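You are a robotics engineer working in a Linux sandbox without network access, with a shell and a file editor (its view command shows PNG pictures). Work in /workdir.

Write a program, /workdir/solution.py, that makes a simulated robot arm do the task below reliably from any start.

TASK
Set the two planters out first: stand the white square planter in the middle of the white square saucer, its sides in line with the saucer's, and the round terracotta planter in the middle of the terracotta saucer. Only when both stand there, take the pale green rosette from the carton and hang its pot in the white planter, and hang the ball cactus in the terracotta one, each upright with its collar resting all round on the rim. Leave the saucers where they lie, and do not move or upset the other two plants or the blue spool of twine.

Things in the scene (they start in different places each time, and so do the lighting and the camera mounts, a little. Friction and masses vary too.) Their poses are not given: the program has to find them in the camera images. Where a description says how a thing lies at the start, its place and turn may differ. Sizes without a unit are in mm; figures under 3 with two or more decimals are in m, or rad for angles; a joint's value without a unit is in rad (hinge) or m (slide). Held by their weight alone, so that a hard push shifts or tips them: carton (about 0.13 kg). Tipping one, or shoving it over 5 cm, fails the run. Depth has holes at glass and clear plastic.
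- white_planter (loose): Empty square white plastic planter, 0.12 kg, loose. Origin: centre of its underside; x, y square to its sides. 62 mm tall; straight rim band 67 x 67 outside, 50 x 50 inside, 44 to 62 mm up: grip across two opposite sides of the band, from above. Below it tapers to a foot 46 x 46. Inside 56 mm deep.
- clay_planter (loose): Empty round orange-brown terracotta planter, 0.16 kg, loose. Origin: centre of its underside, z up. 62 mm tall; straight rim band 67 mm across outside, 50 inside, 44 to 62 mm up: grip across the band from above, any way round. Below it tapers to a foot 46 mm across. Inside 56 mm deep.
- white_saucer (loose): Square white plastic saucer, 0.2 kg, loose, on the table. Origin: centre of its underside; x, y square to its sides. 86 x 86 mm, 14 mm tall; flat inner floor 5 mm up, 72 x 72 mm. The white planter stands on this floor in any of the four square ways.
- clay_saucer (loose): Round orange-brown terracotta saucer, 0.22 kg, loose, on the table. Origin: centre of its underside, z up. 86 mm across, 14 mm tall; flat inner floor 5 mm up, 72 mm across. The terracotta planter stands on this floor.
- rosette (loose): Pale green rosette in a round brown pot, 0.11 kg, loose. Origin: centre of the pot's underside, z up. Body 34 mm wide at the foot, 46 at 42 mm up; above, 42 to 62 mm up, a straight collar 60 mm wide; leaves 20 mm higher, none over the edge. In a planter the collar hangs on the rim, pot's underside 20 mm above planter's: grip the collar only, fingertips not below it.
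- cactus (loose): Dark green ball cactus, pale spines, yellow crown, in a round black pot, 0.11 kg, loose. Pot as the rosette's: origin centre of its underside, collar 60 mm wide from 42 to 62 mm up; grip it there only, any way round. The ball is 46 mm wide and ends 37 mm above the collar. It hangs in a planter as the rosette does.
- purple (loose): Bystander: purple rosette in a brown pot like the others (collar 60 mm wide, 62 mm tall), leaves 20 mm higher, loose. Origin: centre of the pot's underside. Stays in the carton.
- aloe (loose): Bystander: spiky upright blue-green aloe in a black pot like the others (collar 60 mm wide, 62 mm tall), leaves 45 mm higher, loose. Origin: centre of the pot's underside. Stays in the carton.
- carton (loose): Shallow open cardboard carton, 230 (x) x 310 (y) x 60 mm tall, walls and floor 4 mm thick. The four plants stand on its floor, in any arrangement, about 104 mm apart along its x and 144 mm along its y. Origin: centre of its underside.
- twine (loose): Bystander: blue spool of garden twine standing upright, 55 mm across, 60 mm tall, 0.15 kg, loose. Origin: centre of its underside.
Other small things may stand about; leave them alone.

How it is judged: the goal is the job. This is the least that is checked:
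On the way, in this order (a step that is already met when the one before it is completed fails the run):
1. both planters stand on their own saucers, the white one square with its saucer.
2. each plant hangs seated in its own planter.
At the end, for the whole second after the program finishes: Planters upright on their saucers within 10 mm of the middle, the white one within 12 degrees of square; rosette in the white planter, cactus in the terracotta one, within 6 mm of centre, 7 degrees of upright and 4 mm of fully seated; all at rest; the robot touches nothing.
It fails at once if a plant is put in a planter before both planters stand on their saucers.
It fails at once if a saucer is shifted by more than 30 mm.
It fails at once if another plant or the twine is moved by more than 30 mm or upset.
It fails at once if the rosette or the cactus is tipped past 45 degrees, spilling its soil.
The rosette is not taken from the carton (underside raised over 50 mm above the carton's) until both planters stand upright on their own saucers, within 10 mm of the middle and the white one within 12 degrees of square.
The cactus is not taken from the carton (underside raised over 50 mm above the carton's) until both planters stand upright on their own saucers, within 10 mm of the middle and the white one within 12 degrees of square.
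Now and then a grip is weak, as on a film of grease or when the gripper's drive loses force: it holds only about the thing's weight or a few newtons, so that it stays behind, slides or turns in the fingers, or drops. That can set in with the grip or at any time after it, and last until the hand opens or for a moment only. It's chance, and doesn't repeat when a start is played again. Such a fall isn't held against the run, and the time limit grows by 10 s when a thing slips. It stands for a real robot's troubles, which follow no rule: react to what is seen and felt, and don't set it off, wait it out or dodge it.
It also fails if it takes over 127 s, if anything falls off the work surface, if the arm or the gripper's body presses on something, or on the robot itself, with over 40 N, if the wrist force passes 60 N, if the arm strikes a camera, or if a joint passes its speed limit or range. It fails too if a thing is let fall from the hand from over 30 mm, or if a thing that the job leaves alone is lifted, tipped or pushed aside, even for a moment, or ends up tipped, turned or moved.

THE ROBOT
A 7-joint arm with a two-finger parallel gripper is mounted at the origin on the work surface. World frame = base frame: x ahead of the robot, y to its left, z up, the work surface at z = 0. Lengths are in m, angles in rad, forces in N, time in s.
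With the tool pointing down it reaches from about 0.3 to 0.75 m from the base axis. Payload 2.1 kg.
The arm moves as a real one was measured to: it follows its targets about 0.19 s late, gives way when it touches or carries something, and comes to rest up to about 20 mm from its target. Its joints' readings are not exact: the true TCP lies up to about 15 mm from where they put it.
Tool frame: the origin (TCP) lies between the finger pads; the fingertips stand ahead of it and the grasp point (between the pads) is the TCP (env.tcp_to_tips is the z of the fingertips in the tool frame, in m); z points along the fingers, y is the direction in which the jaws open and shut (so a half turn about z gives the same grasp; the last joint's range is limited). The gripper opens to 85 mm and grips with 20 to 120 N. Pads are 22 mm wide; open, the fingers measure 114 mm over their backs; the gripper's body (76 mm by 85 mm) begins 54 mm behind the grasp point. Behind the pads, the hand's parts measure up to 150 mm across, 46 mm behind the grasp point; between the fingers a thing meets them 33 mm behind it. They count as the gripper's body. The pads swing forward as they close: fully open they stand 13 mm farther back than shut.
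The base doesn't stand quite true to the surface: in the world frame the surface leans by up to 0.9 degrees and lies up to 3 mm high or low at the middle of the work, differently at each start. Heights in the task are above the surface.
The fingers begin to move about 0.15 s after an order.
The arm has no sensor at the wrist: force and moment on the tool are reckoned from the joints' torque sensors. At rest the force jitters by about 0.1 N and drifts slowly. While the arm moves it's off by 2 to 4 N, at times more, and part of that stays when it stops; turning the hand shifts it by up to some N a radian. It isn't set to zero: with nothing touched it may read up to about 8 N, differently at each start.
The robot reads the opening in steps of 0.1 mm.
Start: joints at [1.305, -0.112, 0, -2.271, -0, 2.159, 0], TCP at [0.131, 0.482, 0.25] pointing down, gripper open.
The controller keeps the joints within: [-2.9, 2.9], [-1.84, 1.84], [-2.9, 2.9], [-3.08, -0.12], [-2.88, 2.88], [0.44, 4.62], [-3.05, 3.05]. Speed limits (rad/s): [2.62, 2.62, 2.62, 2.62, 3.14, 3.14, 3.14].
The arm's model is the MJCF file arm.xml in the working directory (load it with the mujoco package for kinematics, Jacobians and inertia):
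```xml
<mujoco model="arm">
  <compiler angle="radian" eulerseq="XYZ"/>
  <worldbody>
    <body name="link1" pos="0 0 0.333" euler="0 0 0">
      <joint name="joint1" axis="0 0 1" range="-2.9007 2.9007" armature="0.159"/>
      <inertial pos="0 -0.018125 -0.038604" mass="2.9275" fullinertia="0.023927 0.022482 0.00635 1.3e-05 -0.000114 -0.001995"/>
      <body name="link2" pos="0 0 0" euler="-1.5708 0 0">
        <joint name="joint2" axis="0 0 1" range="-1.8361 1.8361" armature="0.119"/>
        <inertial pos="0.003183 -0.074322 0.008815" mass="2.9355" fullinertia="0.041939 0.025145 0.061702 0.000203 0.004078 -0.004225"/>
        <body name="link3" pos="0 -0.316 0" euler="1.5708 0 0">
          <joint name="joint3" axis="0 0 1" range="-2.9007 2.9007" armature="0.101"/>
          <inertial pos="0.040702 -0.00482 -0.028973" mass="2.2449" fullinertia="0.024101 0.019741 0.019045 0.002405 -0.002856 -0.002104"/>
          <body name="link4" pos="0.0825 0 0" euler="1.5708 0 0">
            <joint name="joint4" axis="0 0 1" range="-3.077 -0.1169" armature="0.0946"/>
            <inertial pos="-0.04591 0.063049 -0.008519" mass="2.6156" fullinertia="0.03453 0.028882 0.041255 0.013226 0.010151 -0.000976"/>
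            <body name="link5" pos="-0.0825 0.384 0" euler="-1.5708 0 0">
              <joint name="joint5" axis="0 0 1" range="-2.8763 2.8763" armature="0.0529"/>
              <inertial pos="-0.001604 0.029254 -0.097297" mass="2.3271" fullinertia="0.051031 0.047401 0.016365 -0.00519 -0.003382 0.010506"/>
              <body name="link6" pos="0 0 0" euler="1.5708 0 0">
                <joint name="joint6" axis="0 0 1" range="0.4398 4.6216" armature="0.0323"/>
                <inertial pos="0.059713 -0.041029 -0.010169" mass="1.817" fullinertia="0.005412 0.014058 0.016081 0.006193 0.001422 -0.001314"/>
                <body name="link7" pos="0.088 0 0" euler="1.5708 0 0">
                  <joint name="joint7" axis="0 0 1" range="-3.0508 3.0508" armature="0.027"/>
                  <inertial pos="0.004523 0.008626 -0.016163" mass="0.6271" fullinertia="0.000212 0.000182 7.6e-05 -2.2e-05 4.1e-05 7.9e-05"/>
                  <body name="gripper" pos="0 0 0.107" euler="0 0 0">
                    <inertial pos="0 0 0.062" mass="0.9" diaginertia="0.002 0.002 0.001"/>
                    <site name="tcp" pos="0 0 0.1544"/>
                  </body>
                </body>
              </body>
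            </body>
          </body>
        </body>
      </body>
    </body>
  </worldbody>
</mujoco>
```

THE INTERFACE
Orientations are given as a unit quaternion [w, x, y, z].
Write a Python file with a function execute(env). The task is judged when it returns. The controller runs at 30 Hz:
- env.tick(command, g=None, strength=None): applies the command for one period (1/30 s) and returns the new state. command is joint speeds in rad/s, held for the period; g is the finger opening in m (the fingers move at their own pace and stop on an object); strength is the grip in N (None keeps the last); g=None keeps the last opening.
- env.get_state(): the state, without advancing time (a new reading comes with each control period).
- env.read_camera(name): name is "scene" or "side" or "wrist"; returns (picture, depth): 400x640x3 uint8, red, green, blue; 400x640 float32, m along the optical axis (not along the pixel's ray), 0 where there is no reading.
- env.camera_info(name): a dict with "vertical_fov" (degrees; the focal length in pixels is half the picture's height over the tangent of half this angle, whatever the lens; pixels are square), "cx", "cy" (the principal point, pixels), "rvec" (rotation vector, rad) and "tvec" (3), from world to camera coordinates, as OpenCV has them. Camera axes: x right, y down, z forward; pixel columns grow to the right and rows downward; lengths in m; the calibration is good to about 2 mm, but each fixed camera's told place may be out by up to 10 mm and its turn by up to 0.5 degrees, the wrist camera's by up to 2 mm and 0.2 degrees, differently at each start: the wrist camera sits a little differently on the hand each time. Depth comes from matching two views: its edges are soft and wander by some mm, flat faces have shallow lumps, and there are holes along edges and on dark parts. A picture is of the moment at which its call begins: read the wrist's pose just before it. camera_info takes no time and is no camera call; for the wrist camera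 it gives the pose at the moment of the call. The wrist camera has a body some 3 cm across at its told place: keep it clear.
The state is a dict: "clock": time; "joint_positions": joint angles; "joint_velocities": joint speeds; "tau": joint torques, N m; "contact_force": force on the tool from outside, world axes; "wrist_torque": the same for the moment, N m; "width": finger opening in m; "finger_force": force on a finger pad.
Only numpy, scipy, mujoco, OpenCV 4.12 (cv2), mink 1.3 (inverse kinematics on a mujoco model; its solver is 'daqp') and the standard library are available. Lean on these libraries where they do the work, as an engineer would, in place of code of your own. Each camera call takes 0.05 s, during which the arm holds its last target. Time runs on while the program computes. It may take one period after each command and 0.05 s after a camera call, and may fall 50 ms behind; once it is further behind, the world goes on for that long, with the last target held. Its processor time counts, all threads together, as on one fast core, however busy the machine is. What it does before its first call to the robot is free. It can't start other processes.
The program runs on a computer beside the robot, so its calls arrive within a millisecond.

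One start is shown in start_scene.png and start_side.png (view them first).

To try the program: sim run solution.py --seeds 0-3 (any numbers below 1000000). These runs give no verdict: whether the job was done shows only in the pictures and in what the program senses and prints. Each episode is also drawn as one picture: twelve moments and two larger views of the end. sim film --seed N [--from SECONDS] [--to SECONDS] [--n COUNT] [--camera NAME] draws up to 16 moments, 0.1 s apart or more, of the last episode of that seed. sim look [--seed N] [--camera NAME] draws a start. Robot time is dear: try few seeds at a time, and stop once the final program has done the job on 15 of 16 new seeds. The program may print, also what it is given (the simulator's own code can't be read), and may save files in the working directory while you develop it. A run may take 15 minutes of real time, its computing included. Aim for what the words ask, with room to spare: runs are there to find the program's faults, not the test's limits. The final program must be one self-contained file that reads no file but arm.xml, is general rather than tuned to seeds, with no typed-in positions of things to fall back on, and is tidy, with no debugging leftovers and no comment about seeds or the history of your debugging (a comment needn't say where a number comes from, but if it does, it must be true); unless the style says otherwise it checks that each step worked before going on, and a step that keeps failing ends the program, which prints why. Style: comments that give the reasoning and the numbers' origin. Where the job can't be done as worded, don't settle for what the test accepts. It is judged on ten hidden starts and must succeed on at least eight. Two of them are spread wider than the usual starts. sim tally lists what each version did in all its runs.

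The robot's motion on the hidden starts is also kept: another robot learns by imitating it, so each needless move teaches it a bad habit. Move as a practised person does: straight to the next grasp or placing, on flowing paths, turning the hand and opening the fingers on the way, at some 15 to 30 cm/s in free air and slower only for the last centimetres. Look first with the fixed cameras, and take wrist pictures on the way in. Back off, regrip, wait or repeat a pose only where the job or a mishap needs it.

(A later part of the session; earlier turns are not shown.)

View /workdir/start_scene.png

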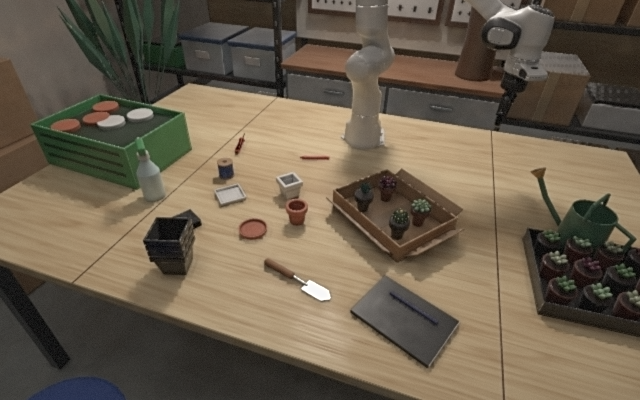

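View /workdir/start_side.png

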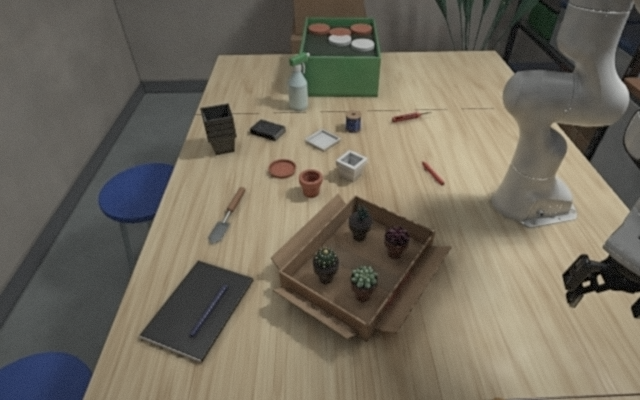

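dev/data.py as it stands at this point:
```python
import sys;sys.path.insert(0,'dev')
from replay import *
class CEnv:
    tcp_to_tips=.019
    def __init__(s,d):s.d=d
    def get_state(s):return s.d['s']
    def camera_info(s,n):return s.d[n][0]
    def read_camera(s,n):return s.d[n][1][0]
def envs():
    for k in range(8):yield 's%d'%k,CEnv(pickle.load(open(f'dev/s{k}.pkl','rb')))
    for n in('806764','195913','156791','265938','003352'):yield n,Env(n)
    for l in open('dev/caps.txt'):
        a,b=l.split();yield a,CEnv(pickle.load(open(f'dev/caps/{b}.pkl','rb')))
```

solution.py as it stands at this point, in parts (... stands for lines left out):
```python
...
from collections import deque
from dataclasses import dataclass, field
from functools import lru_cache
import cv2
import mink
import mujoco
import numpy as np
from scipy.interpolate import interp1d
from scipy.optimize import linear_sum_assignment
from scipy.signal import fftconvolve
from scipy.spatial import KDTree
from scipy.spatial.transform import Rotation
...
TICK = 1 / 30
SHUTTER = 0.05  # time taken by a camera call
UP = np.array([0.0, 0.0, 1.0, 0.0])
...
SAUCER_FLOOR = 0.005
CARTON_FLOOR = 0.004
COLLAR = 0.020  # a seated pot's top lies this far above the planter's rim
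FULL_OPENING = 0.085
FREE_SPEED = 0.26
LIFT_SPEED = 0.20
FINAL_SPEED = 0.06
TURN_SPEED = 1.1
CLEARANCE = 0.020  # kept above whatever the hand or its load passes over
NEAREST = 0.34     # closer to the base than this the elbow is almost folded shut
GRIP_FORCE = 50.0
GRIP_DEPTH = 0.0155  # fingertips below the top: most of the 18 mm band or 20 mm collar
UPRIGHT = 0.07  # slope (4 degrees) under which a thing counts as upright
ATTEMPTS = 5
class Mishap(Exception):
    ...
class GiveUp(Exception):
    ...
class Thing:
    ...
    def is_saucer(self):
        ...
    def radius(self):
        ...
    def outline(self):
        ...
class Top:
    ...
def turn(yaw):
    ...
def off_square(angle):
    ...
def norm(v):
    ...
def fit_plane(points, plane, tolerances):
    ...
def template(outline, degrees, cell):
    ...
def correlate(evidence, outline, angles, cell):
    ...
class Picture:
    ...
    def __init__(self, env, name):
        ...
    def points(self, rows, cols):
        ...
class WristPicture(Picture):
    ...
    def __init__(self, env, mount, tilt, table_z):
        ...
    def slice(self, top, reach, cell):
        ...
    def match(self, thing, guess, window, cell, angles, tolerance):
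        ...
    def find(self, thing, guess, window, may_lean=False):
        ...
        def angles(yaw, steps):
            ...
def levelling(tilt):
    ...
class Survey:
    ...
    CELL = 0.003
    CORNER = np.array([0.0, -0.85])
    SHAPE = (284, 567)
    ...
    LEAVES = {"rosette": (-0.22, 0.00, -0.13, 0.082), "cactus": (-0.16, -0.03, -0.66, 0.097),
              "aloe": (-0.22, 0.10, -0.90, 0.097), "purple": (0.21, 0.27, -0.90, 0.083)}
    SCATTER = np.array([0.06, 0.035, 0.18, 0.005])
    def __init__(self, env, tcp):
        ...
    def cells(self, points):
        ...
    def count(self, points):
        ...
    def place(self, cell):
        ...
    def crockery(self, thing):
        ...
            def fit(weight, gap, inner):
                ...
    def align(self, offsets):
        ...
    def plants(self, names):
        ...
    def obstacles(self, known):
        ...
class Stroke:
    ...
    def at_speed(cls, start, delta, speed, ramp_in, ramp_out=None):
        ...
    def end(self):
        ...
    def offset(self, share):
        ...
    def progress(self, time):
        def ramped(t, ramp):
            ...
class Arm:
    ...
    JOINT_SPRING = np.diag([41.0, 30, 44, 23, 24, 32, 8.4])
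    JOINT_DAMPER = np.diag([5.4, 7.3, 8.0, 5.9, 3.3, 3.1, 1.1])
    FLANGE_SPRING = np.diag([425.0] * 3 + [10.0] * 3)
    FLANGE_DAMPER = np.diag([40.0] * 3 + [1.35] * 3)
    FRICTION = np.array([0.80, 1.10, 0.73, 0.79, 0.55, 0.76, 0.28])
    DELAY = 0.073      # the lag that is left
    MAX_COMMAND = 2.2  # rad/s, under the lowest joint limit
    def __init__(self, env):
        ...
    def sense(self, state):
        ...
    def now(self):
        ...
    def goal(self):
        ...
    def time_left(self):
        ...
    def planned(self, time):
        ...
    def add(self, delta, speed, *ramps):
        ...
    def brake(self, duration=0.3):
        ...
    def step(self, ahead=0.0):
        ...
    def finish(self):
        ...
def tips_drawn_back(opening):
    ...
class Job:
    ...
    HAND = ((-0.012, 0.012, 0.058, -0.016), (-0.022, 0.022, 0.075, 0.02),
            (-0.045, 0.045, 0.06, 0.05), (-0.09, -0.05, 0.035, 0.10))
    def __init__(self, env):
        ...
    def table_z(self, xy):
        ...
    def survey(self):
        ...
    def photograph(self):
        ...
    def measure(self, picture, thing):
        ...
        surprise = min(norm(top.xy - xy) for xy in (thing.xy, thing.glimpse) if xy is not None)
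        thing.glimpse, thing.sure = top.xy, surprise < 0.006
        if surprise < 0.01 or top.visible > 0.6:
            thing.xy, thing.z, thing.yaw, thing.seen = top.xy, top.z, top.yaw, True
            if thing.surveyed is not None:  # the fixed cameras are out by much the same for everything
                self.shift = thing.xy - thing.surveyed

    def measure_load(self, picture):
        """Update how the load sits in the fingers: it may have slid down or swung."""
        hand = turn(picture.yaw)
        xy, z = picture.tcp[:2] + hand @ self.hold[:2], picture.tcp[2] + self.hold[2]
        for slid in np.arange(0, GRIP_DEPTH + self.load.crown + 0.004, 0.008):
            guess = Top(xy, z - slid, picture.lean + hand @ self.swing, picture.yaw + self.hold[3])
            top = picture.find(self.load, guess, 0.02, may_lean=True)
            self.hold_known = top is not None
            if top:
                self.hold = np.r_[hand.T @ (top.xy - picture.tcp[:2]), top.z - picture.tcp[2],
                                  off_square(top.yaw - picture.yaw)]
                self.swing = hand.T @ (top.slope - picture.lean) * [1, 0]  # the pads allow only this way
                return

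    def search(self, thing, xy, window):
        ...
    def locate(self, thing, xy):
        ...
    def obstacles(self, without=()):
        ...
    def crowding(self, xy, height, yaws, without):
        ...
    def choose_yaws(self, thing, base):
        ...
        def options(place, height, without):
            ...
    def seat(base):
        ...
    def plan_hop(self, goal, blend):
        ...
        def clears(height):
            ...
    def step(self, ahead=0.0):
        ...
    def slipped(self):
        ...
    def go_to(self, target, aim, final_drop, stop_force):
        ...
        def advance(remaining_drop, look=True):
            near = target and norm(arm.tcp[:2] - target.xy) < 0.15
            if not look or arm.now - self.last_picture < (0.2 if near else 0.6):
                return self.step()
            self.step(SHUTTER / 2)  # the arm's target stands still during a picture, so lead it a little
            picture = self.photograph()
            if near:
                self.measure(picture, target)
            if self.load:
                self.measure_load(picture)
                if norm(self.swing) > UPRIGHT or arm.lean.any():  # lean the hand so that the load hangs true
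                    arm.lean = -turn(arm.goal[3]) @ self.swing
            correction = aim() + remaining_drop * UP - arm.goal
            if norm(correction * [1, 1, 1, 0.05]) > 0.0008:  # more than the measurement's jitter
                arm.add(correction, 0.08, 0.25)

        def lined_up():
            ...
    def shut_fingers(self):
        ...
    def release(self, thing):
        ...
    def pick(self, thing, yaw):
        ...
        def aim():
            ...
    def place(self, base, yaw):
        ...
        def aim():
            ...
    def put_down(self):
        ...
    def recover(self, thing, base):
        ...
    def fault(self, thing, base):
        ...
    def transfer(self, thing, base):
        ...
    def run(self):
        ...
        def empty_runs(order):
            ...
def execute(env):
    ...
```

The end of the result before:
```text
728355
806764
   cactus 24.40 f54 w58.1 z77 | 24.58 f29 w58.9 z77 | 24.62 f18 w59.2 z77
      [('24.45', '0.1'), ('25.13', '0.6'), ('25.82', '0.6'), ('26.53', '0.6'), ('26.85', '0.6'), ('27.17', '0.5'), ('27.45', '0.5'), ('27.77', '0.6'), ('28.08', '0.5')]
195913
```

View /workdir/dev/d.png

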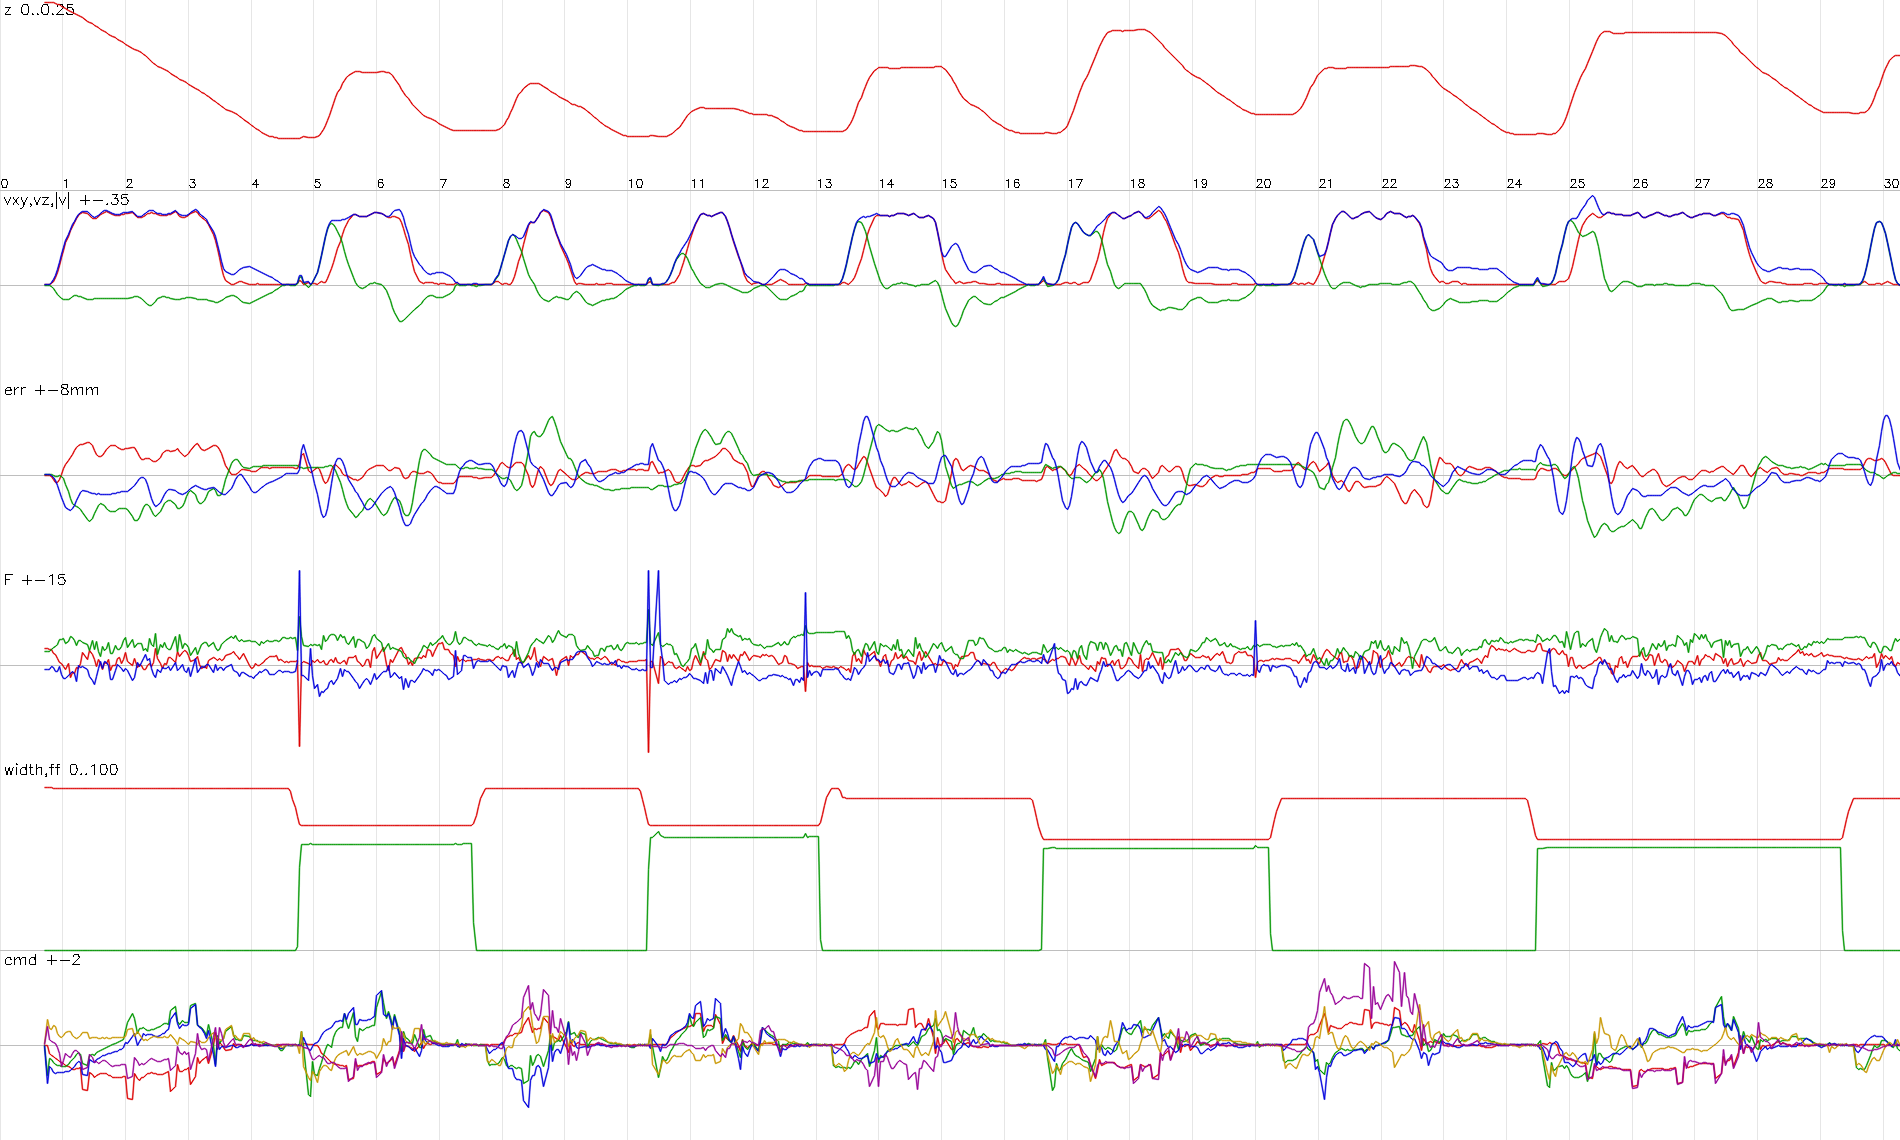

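```bash
cd /workdir; cat > dev/t.py <<'E'
import sys;sys.path.insert(0,'dev')
from data import *
from multiprocessing import Pool
def one(ne):
    n,e=ne;j=S.Job(e);j.survey();a=j.arm;o=[];mx=0;rm=1;zs=[]
    for th,b in((j.white_planter,j.white_saucer),(j.clay_planter,j.clay_saucer),(j.plants['rosette'],j.white_planter),(j.plants['cactus'],j.clay_planter)):
        y1,y2=j.choose_yaws(th,b);H=b.stand+b.height+j.seat(b)
        g=lambda c:30-10*np.sqrt(c[0])
        o+=[g(j.crowding(th.xy,th.stand+th.height,[y1],[th])),g(j.crowding(b.xy,H,[y2],[th,b]))]
        for goal,z,ld in((np.r_[th.xy,j.table_z(th.xy)+th.stand+th.height,y1],.045,None),(np.r_[b.xy,j.table_z(b.xy)+H,y2],th.height-j.seat(b)+.015,th)):
            j.load=ld;j.hold=np.zeros(4);j.plan_hop(goal+z*S.UP,.35);P=np.array([a.planned(t) for t in np.linspace(0,a.time_left,60)])
            rm=min(rm,S.norm(P[:,:2]).min());mx=max(mx,abs(np.arctan2(P[:,1],P[:,0])-P[:,3]).max());zs.append(P[:,2].max());a.strokes=[];a.origin=goal
        j.load=None;th.xy=b.xy;th.yaw=b.yaw;th.stand=H-th.height
    return [*o,mx,rm,max(zs[1:]),max(S.norm(t.xy) for t in j.things)]
E=list(envs());R=np.array(Pool(4).map(one,E));np.set_printoptions(precision=3)
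print(R.min(0));print(R.max(0));print([(E[k][0],R[k,:8].min().round(1)) for k in np.argsort(R[:,:8].min(1))[:6]],[(E[k][0],R[k,10].round(2)) for k in np.argsort(-R[:,10])[:5]],[(E[k][0],R[k,11].round(2)) for k in np.argsort(-R[:,11])[:5]])
for n in('489007','889232'):print([e for e in pickle.load(open(f'dev/run_{n}.pkl','rb'))[1] if 'go_to (None' in e])
E
OMP_NUM_THREADS=1 python dev/t.py
cat > dev/inj.py <<'E'
_done=set();_t0={};_step=Job.step
def _s(s,ahead=0.0):
    _step(s,ahead)
    if s.load:
        n=s.load.name;_t0.setdefault(n,s.arm.now)
        if n not in _done and s.arm.now>_t0[n]+(.5 if n=='cactus' else 1.1):
            _done.add(n)
            if n!='terracotta planter': s.hold_known=False
            raise Mishap('injected '+n)
Job.step=_s
E
cat solution.py dev/shim.py dev/inj.py > droptest.py; sim run droptest.py --seeds 24
```

```text
seed 24: ran (54.83 s, 0.81 s of it while the program computed)
  peaks (forces smoothed over 0.04 s; joint_speed as a share of its limit): {'wrist_N': 11.22, 'joint_speed': 0.42}
  printed:
    At 5.5 s injected terracotta planter.
      8.0 terracotta planter off 1.1 high -0.0 askew 0.0
    At 11.7 s injected white planter.
      18.9 white planter off 0.5 high -0.2 askew 0.0
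    At 25.5 s injected rosette.
      36.5 rosette off 1.4 high 0.5 askew 0.0
    At 42.6 s injected cactus.
      52.3 cactus off 1.3 high 0.4 askew 0.0
    Done: both plants hang in their planters.
    log 926058
seed 24 drawn, picture: /workdir/pics/film_78_24.png
1 run
multiprocessing.pool.RemoteTraceback: 
"""
Traceback (most recent call last):
  File "/workdir/dev/t.py", line 5, in one
    n,e=ne;j=S.Job(e);j.survey();a=j.arm;o=[];mx=0;rm=1;zs=[]
                      ~~~~~~~~^^
  File "/workdir/solution.py", line 599, in survey
    survey = Survey(self.env, self.arm.tcp)
  File "/workdir/solution.py", line 282, in __init__
    for picture in [Picture(env, name) for name in ("scene", "side")]:
                    ~~~~~~~^^^^^^^^^^^
  File "/workdir/solution.py", line 157, in __init__
    info = env.camera_info(name)
  File "/workdir/dev/replay.py", line 11, in camera_info
    def camera_info(s,n):return s.d[n][0]
                                ~~~^^^
KeyError: 'scene'
"""

The above exception was the direct cause of the following exception:

Traceback (most recent call last):
  File "/workdir/dev/t.py", line 15, in <module>
    E=list(envs());R=np.array(Pool(4).map(one,E));np.set_printoptions(precision=3)
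                              ~~~~~~~~~~~^^^^^^^
KeyError: 'scene'
```

```bash
cd /workdir; sed -i "s/,'156791','265938','003352'//" dev/data.py; OMP_NUM_THREADS=1 python dev/t.py; python - <<'E'
import pickle
for n in('728355','806764','195913','926058','489007','889232'):
    ev=pickle.load(open(f'dev/run_{n}.pkl','rb'))[1]
    print(n,[e.split()[0] for e in ev if 'measure_load' in e and 'False' in e],''.join('|' if 'go_to' in e else 'T' if 'True' in e else 'f' for e in ev if 'go_to' in e or ' measure ' in e))
E
sed -n 1,125p solution.py; sed -n '/^class Job/,/def photograph/p;/---- planning/,/---- moving/p' solution.py; awk 'length>120' solution.py
```

```text
[27.798 30.    19.899 28.262  9.246 30.     3.616 28.972  0.723  0.33   0.158  0.533]
[30.    30.    30.    30.    30.    30.    30.    30.     2.306  0.438  0.211  0.776]
[('107:', np.float64(3.6)), ('101:', np.float64(6.7)), ('s7', np.float64(9.2)), ('102:', np.float64(9.2)), ('126:', np.float64(10.0)), ('140:', np.float64(10.1))] [('s6', np.float64(0.21)), ('141:', np.float64(0.21)), ('106:', np.float64(0.21)), ('129:', np.float64(0.21)), ('113:', np.float64(0.21))] [('110:', np.float64(0.78)), ('129:', np.float64(0.74)), ('128:', np.float64(0.74)), ('133:', np.float64(0.72)), ('120:', np.float64(0.72))]
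[]
[]
728355 [] ffTT|TT|ffTTT|fTT|TTTT|TTTT|fTTTTT|TTTTT|
806764 [] ffTTT|fffffTT|TTTT|TTT|fTTT|ffTTT|TTTTT|ffTTT|
195913 [] TTTT|TTT|TTT|ffTT|fTTTT|TTTT|fTTTT|TTTTT|
926058 [] TTTT|TTTT|fTTT|f|TTTT|ffffTT|ffTTT||TTTTT|fTTT|fTTTTT||TTTTTT|TTTTT|
489007 [] TTTT|fTTTTTTT|fTTTT|ffTT|TTTTT|TTTTTT|fTTTT|TTTTT|TTTTT|TTTTTT|TTTTTT|TTTTT|
889232 ['6.90', '17.00'] fTTT|fffffTTTTT|TTTTT|fffTT|fTTTTTT|fTTTT|ffTTT|TTTTTTT|TTTTT|TTTTTT|TTTTTT|TTTTT|
"""Stand two planters on their saucers, then hang the rosette and the cactus in them.

The fixed cameras give a rough layout (good to some 2 cm).  The wrist camera
refines it on the way in: every thing has a flat top of known outline, which is
matched in the depth picture.  The carried thing and its destination are measured
by that one camera, so the errors of the joint readings and the mount cancel.

Motion is a sum of smooth, overlapping strokes (up, across, down, corrections),
so the hand flows from one grasp to the next while its goal is still being refined.

Units: m, rad, s, N.  A pose of the hand is (x, y, z, yaw), fingers pointing down.
"""
from collections import deque
from dataclasses import dataclass, field
from functools import lru_cache

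import cv2
import mink
import mujoco
import numpy as np
from scipy.interpolate import interp1d
from scipy.optimize import linear_sum_assignment
from scipy.signal import fftconvolve
from scipy.spatial import KDTree
from scipy.spatial.transform import Rotation

cv2.setNumThreads(1)  # processor time counts for all threads together

TICK = 1 / 30
SHUTTER = 0.05  # time taken by a camera call
UP = np.array([0.0, 0.0, 1.0, 0.0])

# Sizes from the task.
SAUCER_FLOOR = 0.005
CARTON_FLOOR = 0.004
COLLAR = 0.020  # a seated pot's top lies this far above the planter's rim
FULL_OPENING = 0.085

FREE_SPEED = 0.26
LIFT_SPEED = 0.20
FINAL_SPEED = 0.06
TURN_SPEED = 1.1
CLEARANCE = 0.020  # kept above whatever the hand or its load passes over
NEAREST = 0.34     # closer to the base than this the elbow is almost folded shut
GRIP_FORCE = 50.0
GRIP_DEPTH = 0.0155  # fingertips below the top: most of the 18 mm band or 20 mm collar
UPRIGHT = 0.07  # slope (4 degrees) under which a thing counts as upright
ATTEMPTS = 5


class Mishap(Exception):
    """A step went wrong in a way that may be put right by trying again."""


class GiveUp(Exception):
    """The job cannot be carried on."""


@dataclass(eq=False)
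class Thing:
    """A thing's shape and what is known of its place."""
    name: str
    square: bool
    outer: float        # half-width of its flat top
    inner: float        # half-width of the opening in that top; 0 for a pot
    height: float       # of that top above its underside
    crown: float = 0.0  # how far its leaves stand above that top
    stand: float = 0.0  # height of its underside above the table
    xy: np.ndarray = None
    z: float = 0.0      # height of its top in the arm's frame
    yaw: float = 0.0
    lean: np.ndarray = field(default_factory=lambda: np.zeros(2))  # slope of its top
    surveyed: np.ndarray = None  # where the fixed cameras put it, as long as it has not been moved
    glimpse: np.ndarray = None   # where the wrist camera last seemed to show it
    seen: bool = False           # whether the wrist camera has ever measured it
    sure: bool = False           # whether the latest picture bore out the estimate before it

    @property
    def is_saucer(self):
        return self.height < 0.03

    @property
    def radius(self):
        return self.outer * (np.sqrt(2) if self.square else 1)

    @property
    def outline(self):
        return self.square, self.outer, self.inner


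@dataclass
class Top:
    """Where a thing's flat top is, or is guessed to be."""
    xy: np.ndarray
    z: float
    slope: np.ndarray
    yaw: float = None
    visible: float = 0.0  # the share of its outline that is in view
    quality: float = 0.0  # how well that share agrees, up to 1


def turn(yaw):
    c, s = np.cos(yaw), np.sin(yaw)
    return np.array([[c, -s], [s, c]])


def off_square(angle):
    """The angle's difference from the nearest multiple of a quarter turn."""
    return (angle + np.pi / 4) % (np.pi / 2) - np.pi / 4


def norm(v):
    return np.linalg.norm(v, axis=-1)


# ---------------------------------------------------------------- pictures

def fit_plane(points, plane, tolerances):
    """Refine z = a x + b y + c on ever closer points; returns (a, b, c) and those points' mask."""
    basis = np.c_[points[:, :2], np.ones(len(points))]
    for tolerance in tolerances:
        near = abs(points[:, 2] - basis @ plane) < tolerance
        if near.sum() < 150:
            return None, near
        plane = np.linalg.lstsq(basis[near], points[near, 2], rcond=None)[0]
class Job:
    # The hand as boxes in the tool frame: x range, half-width in y, height of the underside
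    # above the TCP.  Open fingers, knuckles, body, wrist camera.
    HAND = ((-0.012, 0.012, 0.058, -0.016), (-0.022, 0.022, 0.075, 0.02),
            (-0.045, 0.045, 0.06, 0.05), (-0.09, -0.05, 0.035, 0.10))

    def __init__(self, env):
        self.env = env
        self.white_planter = Thing("white planter", True, 0.0335, 0.025, 0.062)
        self.clay_planter = Thing("terracotta planter", False, 0.0335, 0.025, 0.062)
        # The saucers' walls slope inside: the wrist camera shows rims about 4.5 mm wide.
        self.white_saucer = Thing("white saucer", True, 0.043, 0.0385, 0.014)
        self.clay_saucer = Thing("terracotta saucer", False, 0.043, 0.0385, 0.014)
        self.crockery = [self.white_planter, self.clay_planter, self.white_saucer, self.clay_saucer]
        self.plants = {name: Thing(name, False, 0.030, 0.0, 0.062, crown, CARTON_FLOOR) for name, crown
                       in (("rosette", 0.020), ("cactus", 0.037), ("purple", 0.020), ("aloe", 0.045))}
        for thing in self.crockery:  # templates are made before the clock starts
            for degrees in range(90 if thing.square else 1):
                template(thing.outline, degrees, 0.001)
                template(thing.outline, degrees, 0.002)

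        self.arm = arm = Arm(env)
        info = env.camera_info("wrist")
        axes = Rotation.from_rotvec(info["rvec"]).as_matrix().T
        self.mount = arm.axes.T @ axes, arm.axes.T @ (-axes @ info["tvec"] - arm.tcp)
        self.things = []
        self.load = None   # the thing in the hand
        self.hold = None   # its top's place relative to the hand: x, y, z, yaw
        self.swing = None  # and that top's slope
        self.hold_known = False  # whether the latest picture showed those two
        self.grip = None   # the opening at which it is held
        self.slope = np.zeros(2)
        self.table_at = np.r_[arm.tcp[:2], 0.0]  # last measured point of the table
        self.shift = np.zeros(2)  # from the fixed cameras' frame to the arm's
        self.last_picture = -np.inf

    # ---- knowing where things are

    def table_z(self, xy):
        return self.table_at[2] + (xy - self.table_at[:2]) @ self.slope

    def survey(self):
        survey = Survey(self.env, self.arm.tcp)
        offsets = []
        for thing in self.crockery:
            found = survey.crockery(thing)
            if found is None:
                raise GiveUp(f"cannot find the {thing.name}")
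            thing.xy, thing.yaw, offset = found
            if offset is not None:
                offsets.append(offset)
        if offsets:
            survey.align(np.median(offsets, axis=0))
        for name, xy in survey.plants(list(self.plants)).items():
            self.plants[name].xy = xy
        for name in ("rosette", "cactus"):
            if self.plants[name].xy is None:
                raise GiveUp(f"cannot find the {name}")
        self.things = [t for t in self.crockery + list(self.plants.values()) if t.xy is not None]
        self.clutter = survey.obstacles(self.things)
        self.slope = survey.slope
        for thing in self.things:
            thing.surveyed = thing.xy
        self.photograph()

    def photograph(self):
    # ---- planning

    def crowding(self, xy, height, yaws, without):
        """For each yaw, a cost for the hand at that place coming within 3 cm of anything."""
        points = self.obstacles(without)
        points = points[norm(points[:, :2] - xy) < 0.14]
        costs = []
        for yaw in yaws:
            x, y = ((points[:, :2] - xy) @ turn(yaw)).T
            gap = 0.03
            for x0, x1, half, underside in self.HAND:
                apart = np.c_[np.maximum(x0 - x, x - x1), abs(y) - half, 2 * (height + underside - points[:, 2])]
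                gap = (norm(np.maximum(apart, 0)) + np.minimum(apart.max(1), 0)).min(initial=gap)
            costs.append(((0.03 - gap) / 0.01) ** 2)
        return np.array(costs)

    def choose_yaws(self, thing, base):
        """Yaws for picking and placing: clear of the neighbours, with as little turning as may be."""
        def options(place, height, without):
            bearing = np.arctan2(place.xy[1], place.xy[0])  # the yaw at which the last joint is at zero
            if thing.square:
                yaws = bearing + off_square(place.yaw - bearing) + np.arange(-2, 3) * np.pi / 2
            else:
                yaws = self.arm.goal[3] + np.radians(np.arange(-300, 301, 10))
            yaws = yaws[abs(yaws - bearing) < 2.4]  # well inside that joint's range
            return yaws, self.crowding(place.xy, height, yaws, without) + 0.15 * (yaws - bearing) ** 2

        picks, pick_cost = options(thing, thing.stand + thing.height, [thing])
        places, place_cost = options(base, base.stand + base.height + self.seat(base), [thing, base])
        cost = ((pick_cost + 0.5 * abs(picks - self.arm.goal[3]))[:, None] + place_cost
                + 0.6 * abs(picks[:, None] - places))
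        i, j = np.unravel_index(cost.argmin(), cost.shape)
        return picks[i], places[j]

    @staticmethod
    def seat(base):
        """How far the top of a thing set on the base lies above the base's own top."""
        return SAUCER_FLOOR + 0.062 - base.height if base.is_saucer else COLLAR

    def plan_hop(self, goal, blend):
        """Plan overlapping strokes up, across and down to the goal, clear of all on the way.

        Returns the time at which the last of them starts to slow, `blend` before its end.
        """
        arm = self.arm
        now, start = max(arm.now, arm.history[-1][0]), arm.goal
        across = Stroke.at_speed(now, (goal - start) * [1, 1, 0, 1], FREE_SPEED, 0.55)
        length = max(norm(across.delta[:2]), 0.06 * abs(across.delta[3]), 1e-6)

        # A straight line that would cut close by the base is bowed outward.
        shares = np.linspace(0, 1, 40)
        while True:
            path = (start + across.offset(shares))[:, :2]
            reach = norm(path)
            if reach.min() > min(NEAREST, reach[0], reach[-1]) - 0.01:
                break
            across.bow[:2] += 0.005 * path[reach.argmin()] / reach.min()
        across.duration += (norm(np.diff(path, axis=0)).sum() - norm(across.delta[:2])) / FREE_SPEED

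        # Lowest safe height of the TCP along the way, for (radius, depth below the TCP) of each part.
        parts = [(0.072, 0.016), (0.09, -0.02), (0.11, -0.10)]
        if self.load:
            parts.append((self.load.radius + 0.016, self.load.height - self.hold[2]))
        points = self.obstacles()
        distance = norm(path[:, None] - points[:, :2])
        safe = self.table_z(path) + CLEARANCE + np.max(
            [((distance < radius) * points[:, 2]).max(1) + depth for radius, depth in parts], axis=0)
        if length < 0.012:  # straight up or down, where the hand is known to fit
            safe[:] = 0
        elif not self.load:  # high enough for the wrist camera to see what is coming
            safe[len(safe) // 2] = max(safe[len(safe) // 2], self.table_z(goal[:2]) + 0.125)
        peak = max(safe.max() + 0.004, start[2], goal[2])

        def clears(height):
            times = np.linspace(across.start, across.end, 80)
            share = across.progress(times)
            under_way = np.minimum(share, 1 - share) * length > 0.005
            return (height(times) >= np.interp(share, shares, safe))[under_way].all()

        # Set off sideways as soon as is safe, and likewise start down as soon as is safe.
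        up = Stroke.at_speed(now, (peak - start[2]) * UP, LIFT_SPEED, 0.4)
        while not clears(lambda t: start[2] + up.progress(t) * up.delta[2]):
            across.start += 0.04
        down = Stroke.at_speed(now, (goal[2] - peak) * UP, LIFT_SPEED, blend)
        shortest = down.duration
        while True:
            down.duration = max(shortest, across.end + blend - 0.25 - down.start)
            if clears(lambda t: start[2] + up.progress(t) * up.delta[2] + down.progress(t) * down.delta[2]):
                break
            down.start += 0.04
        arm.strokes += [up, across, down]
        return down.end - blend

    # ---- moving
```

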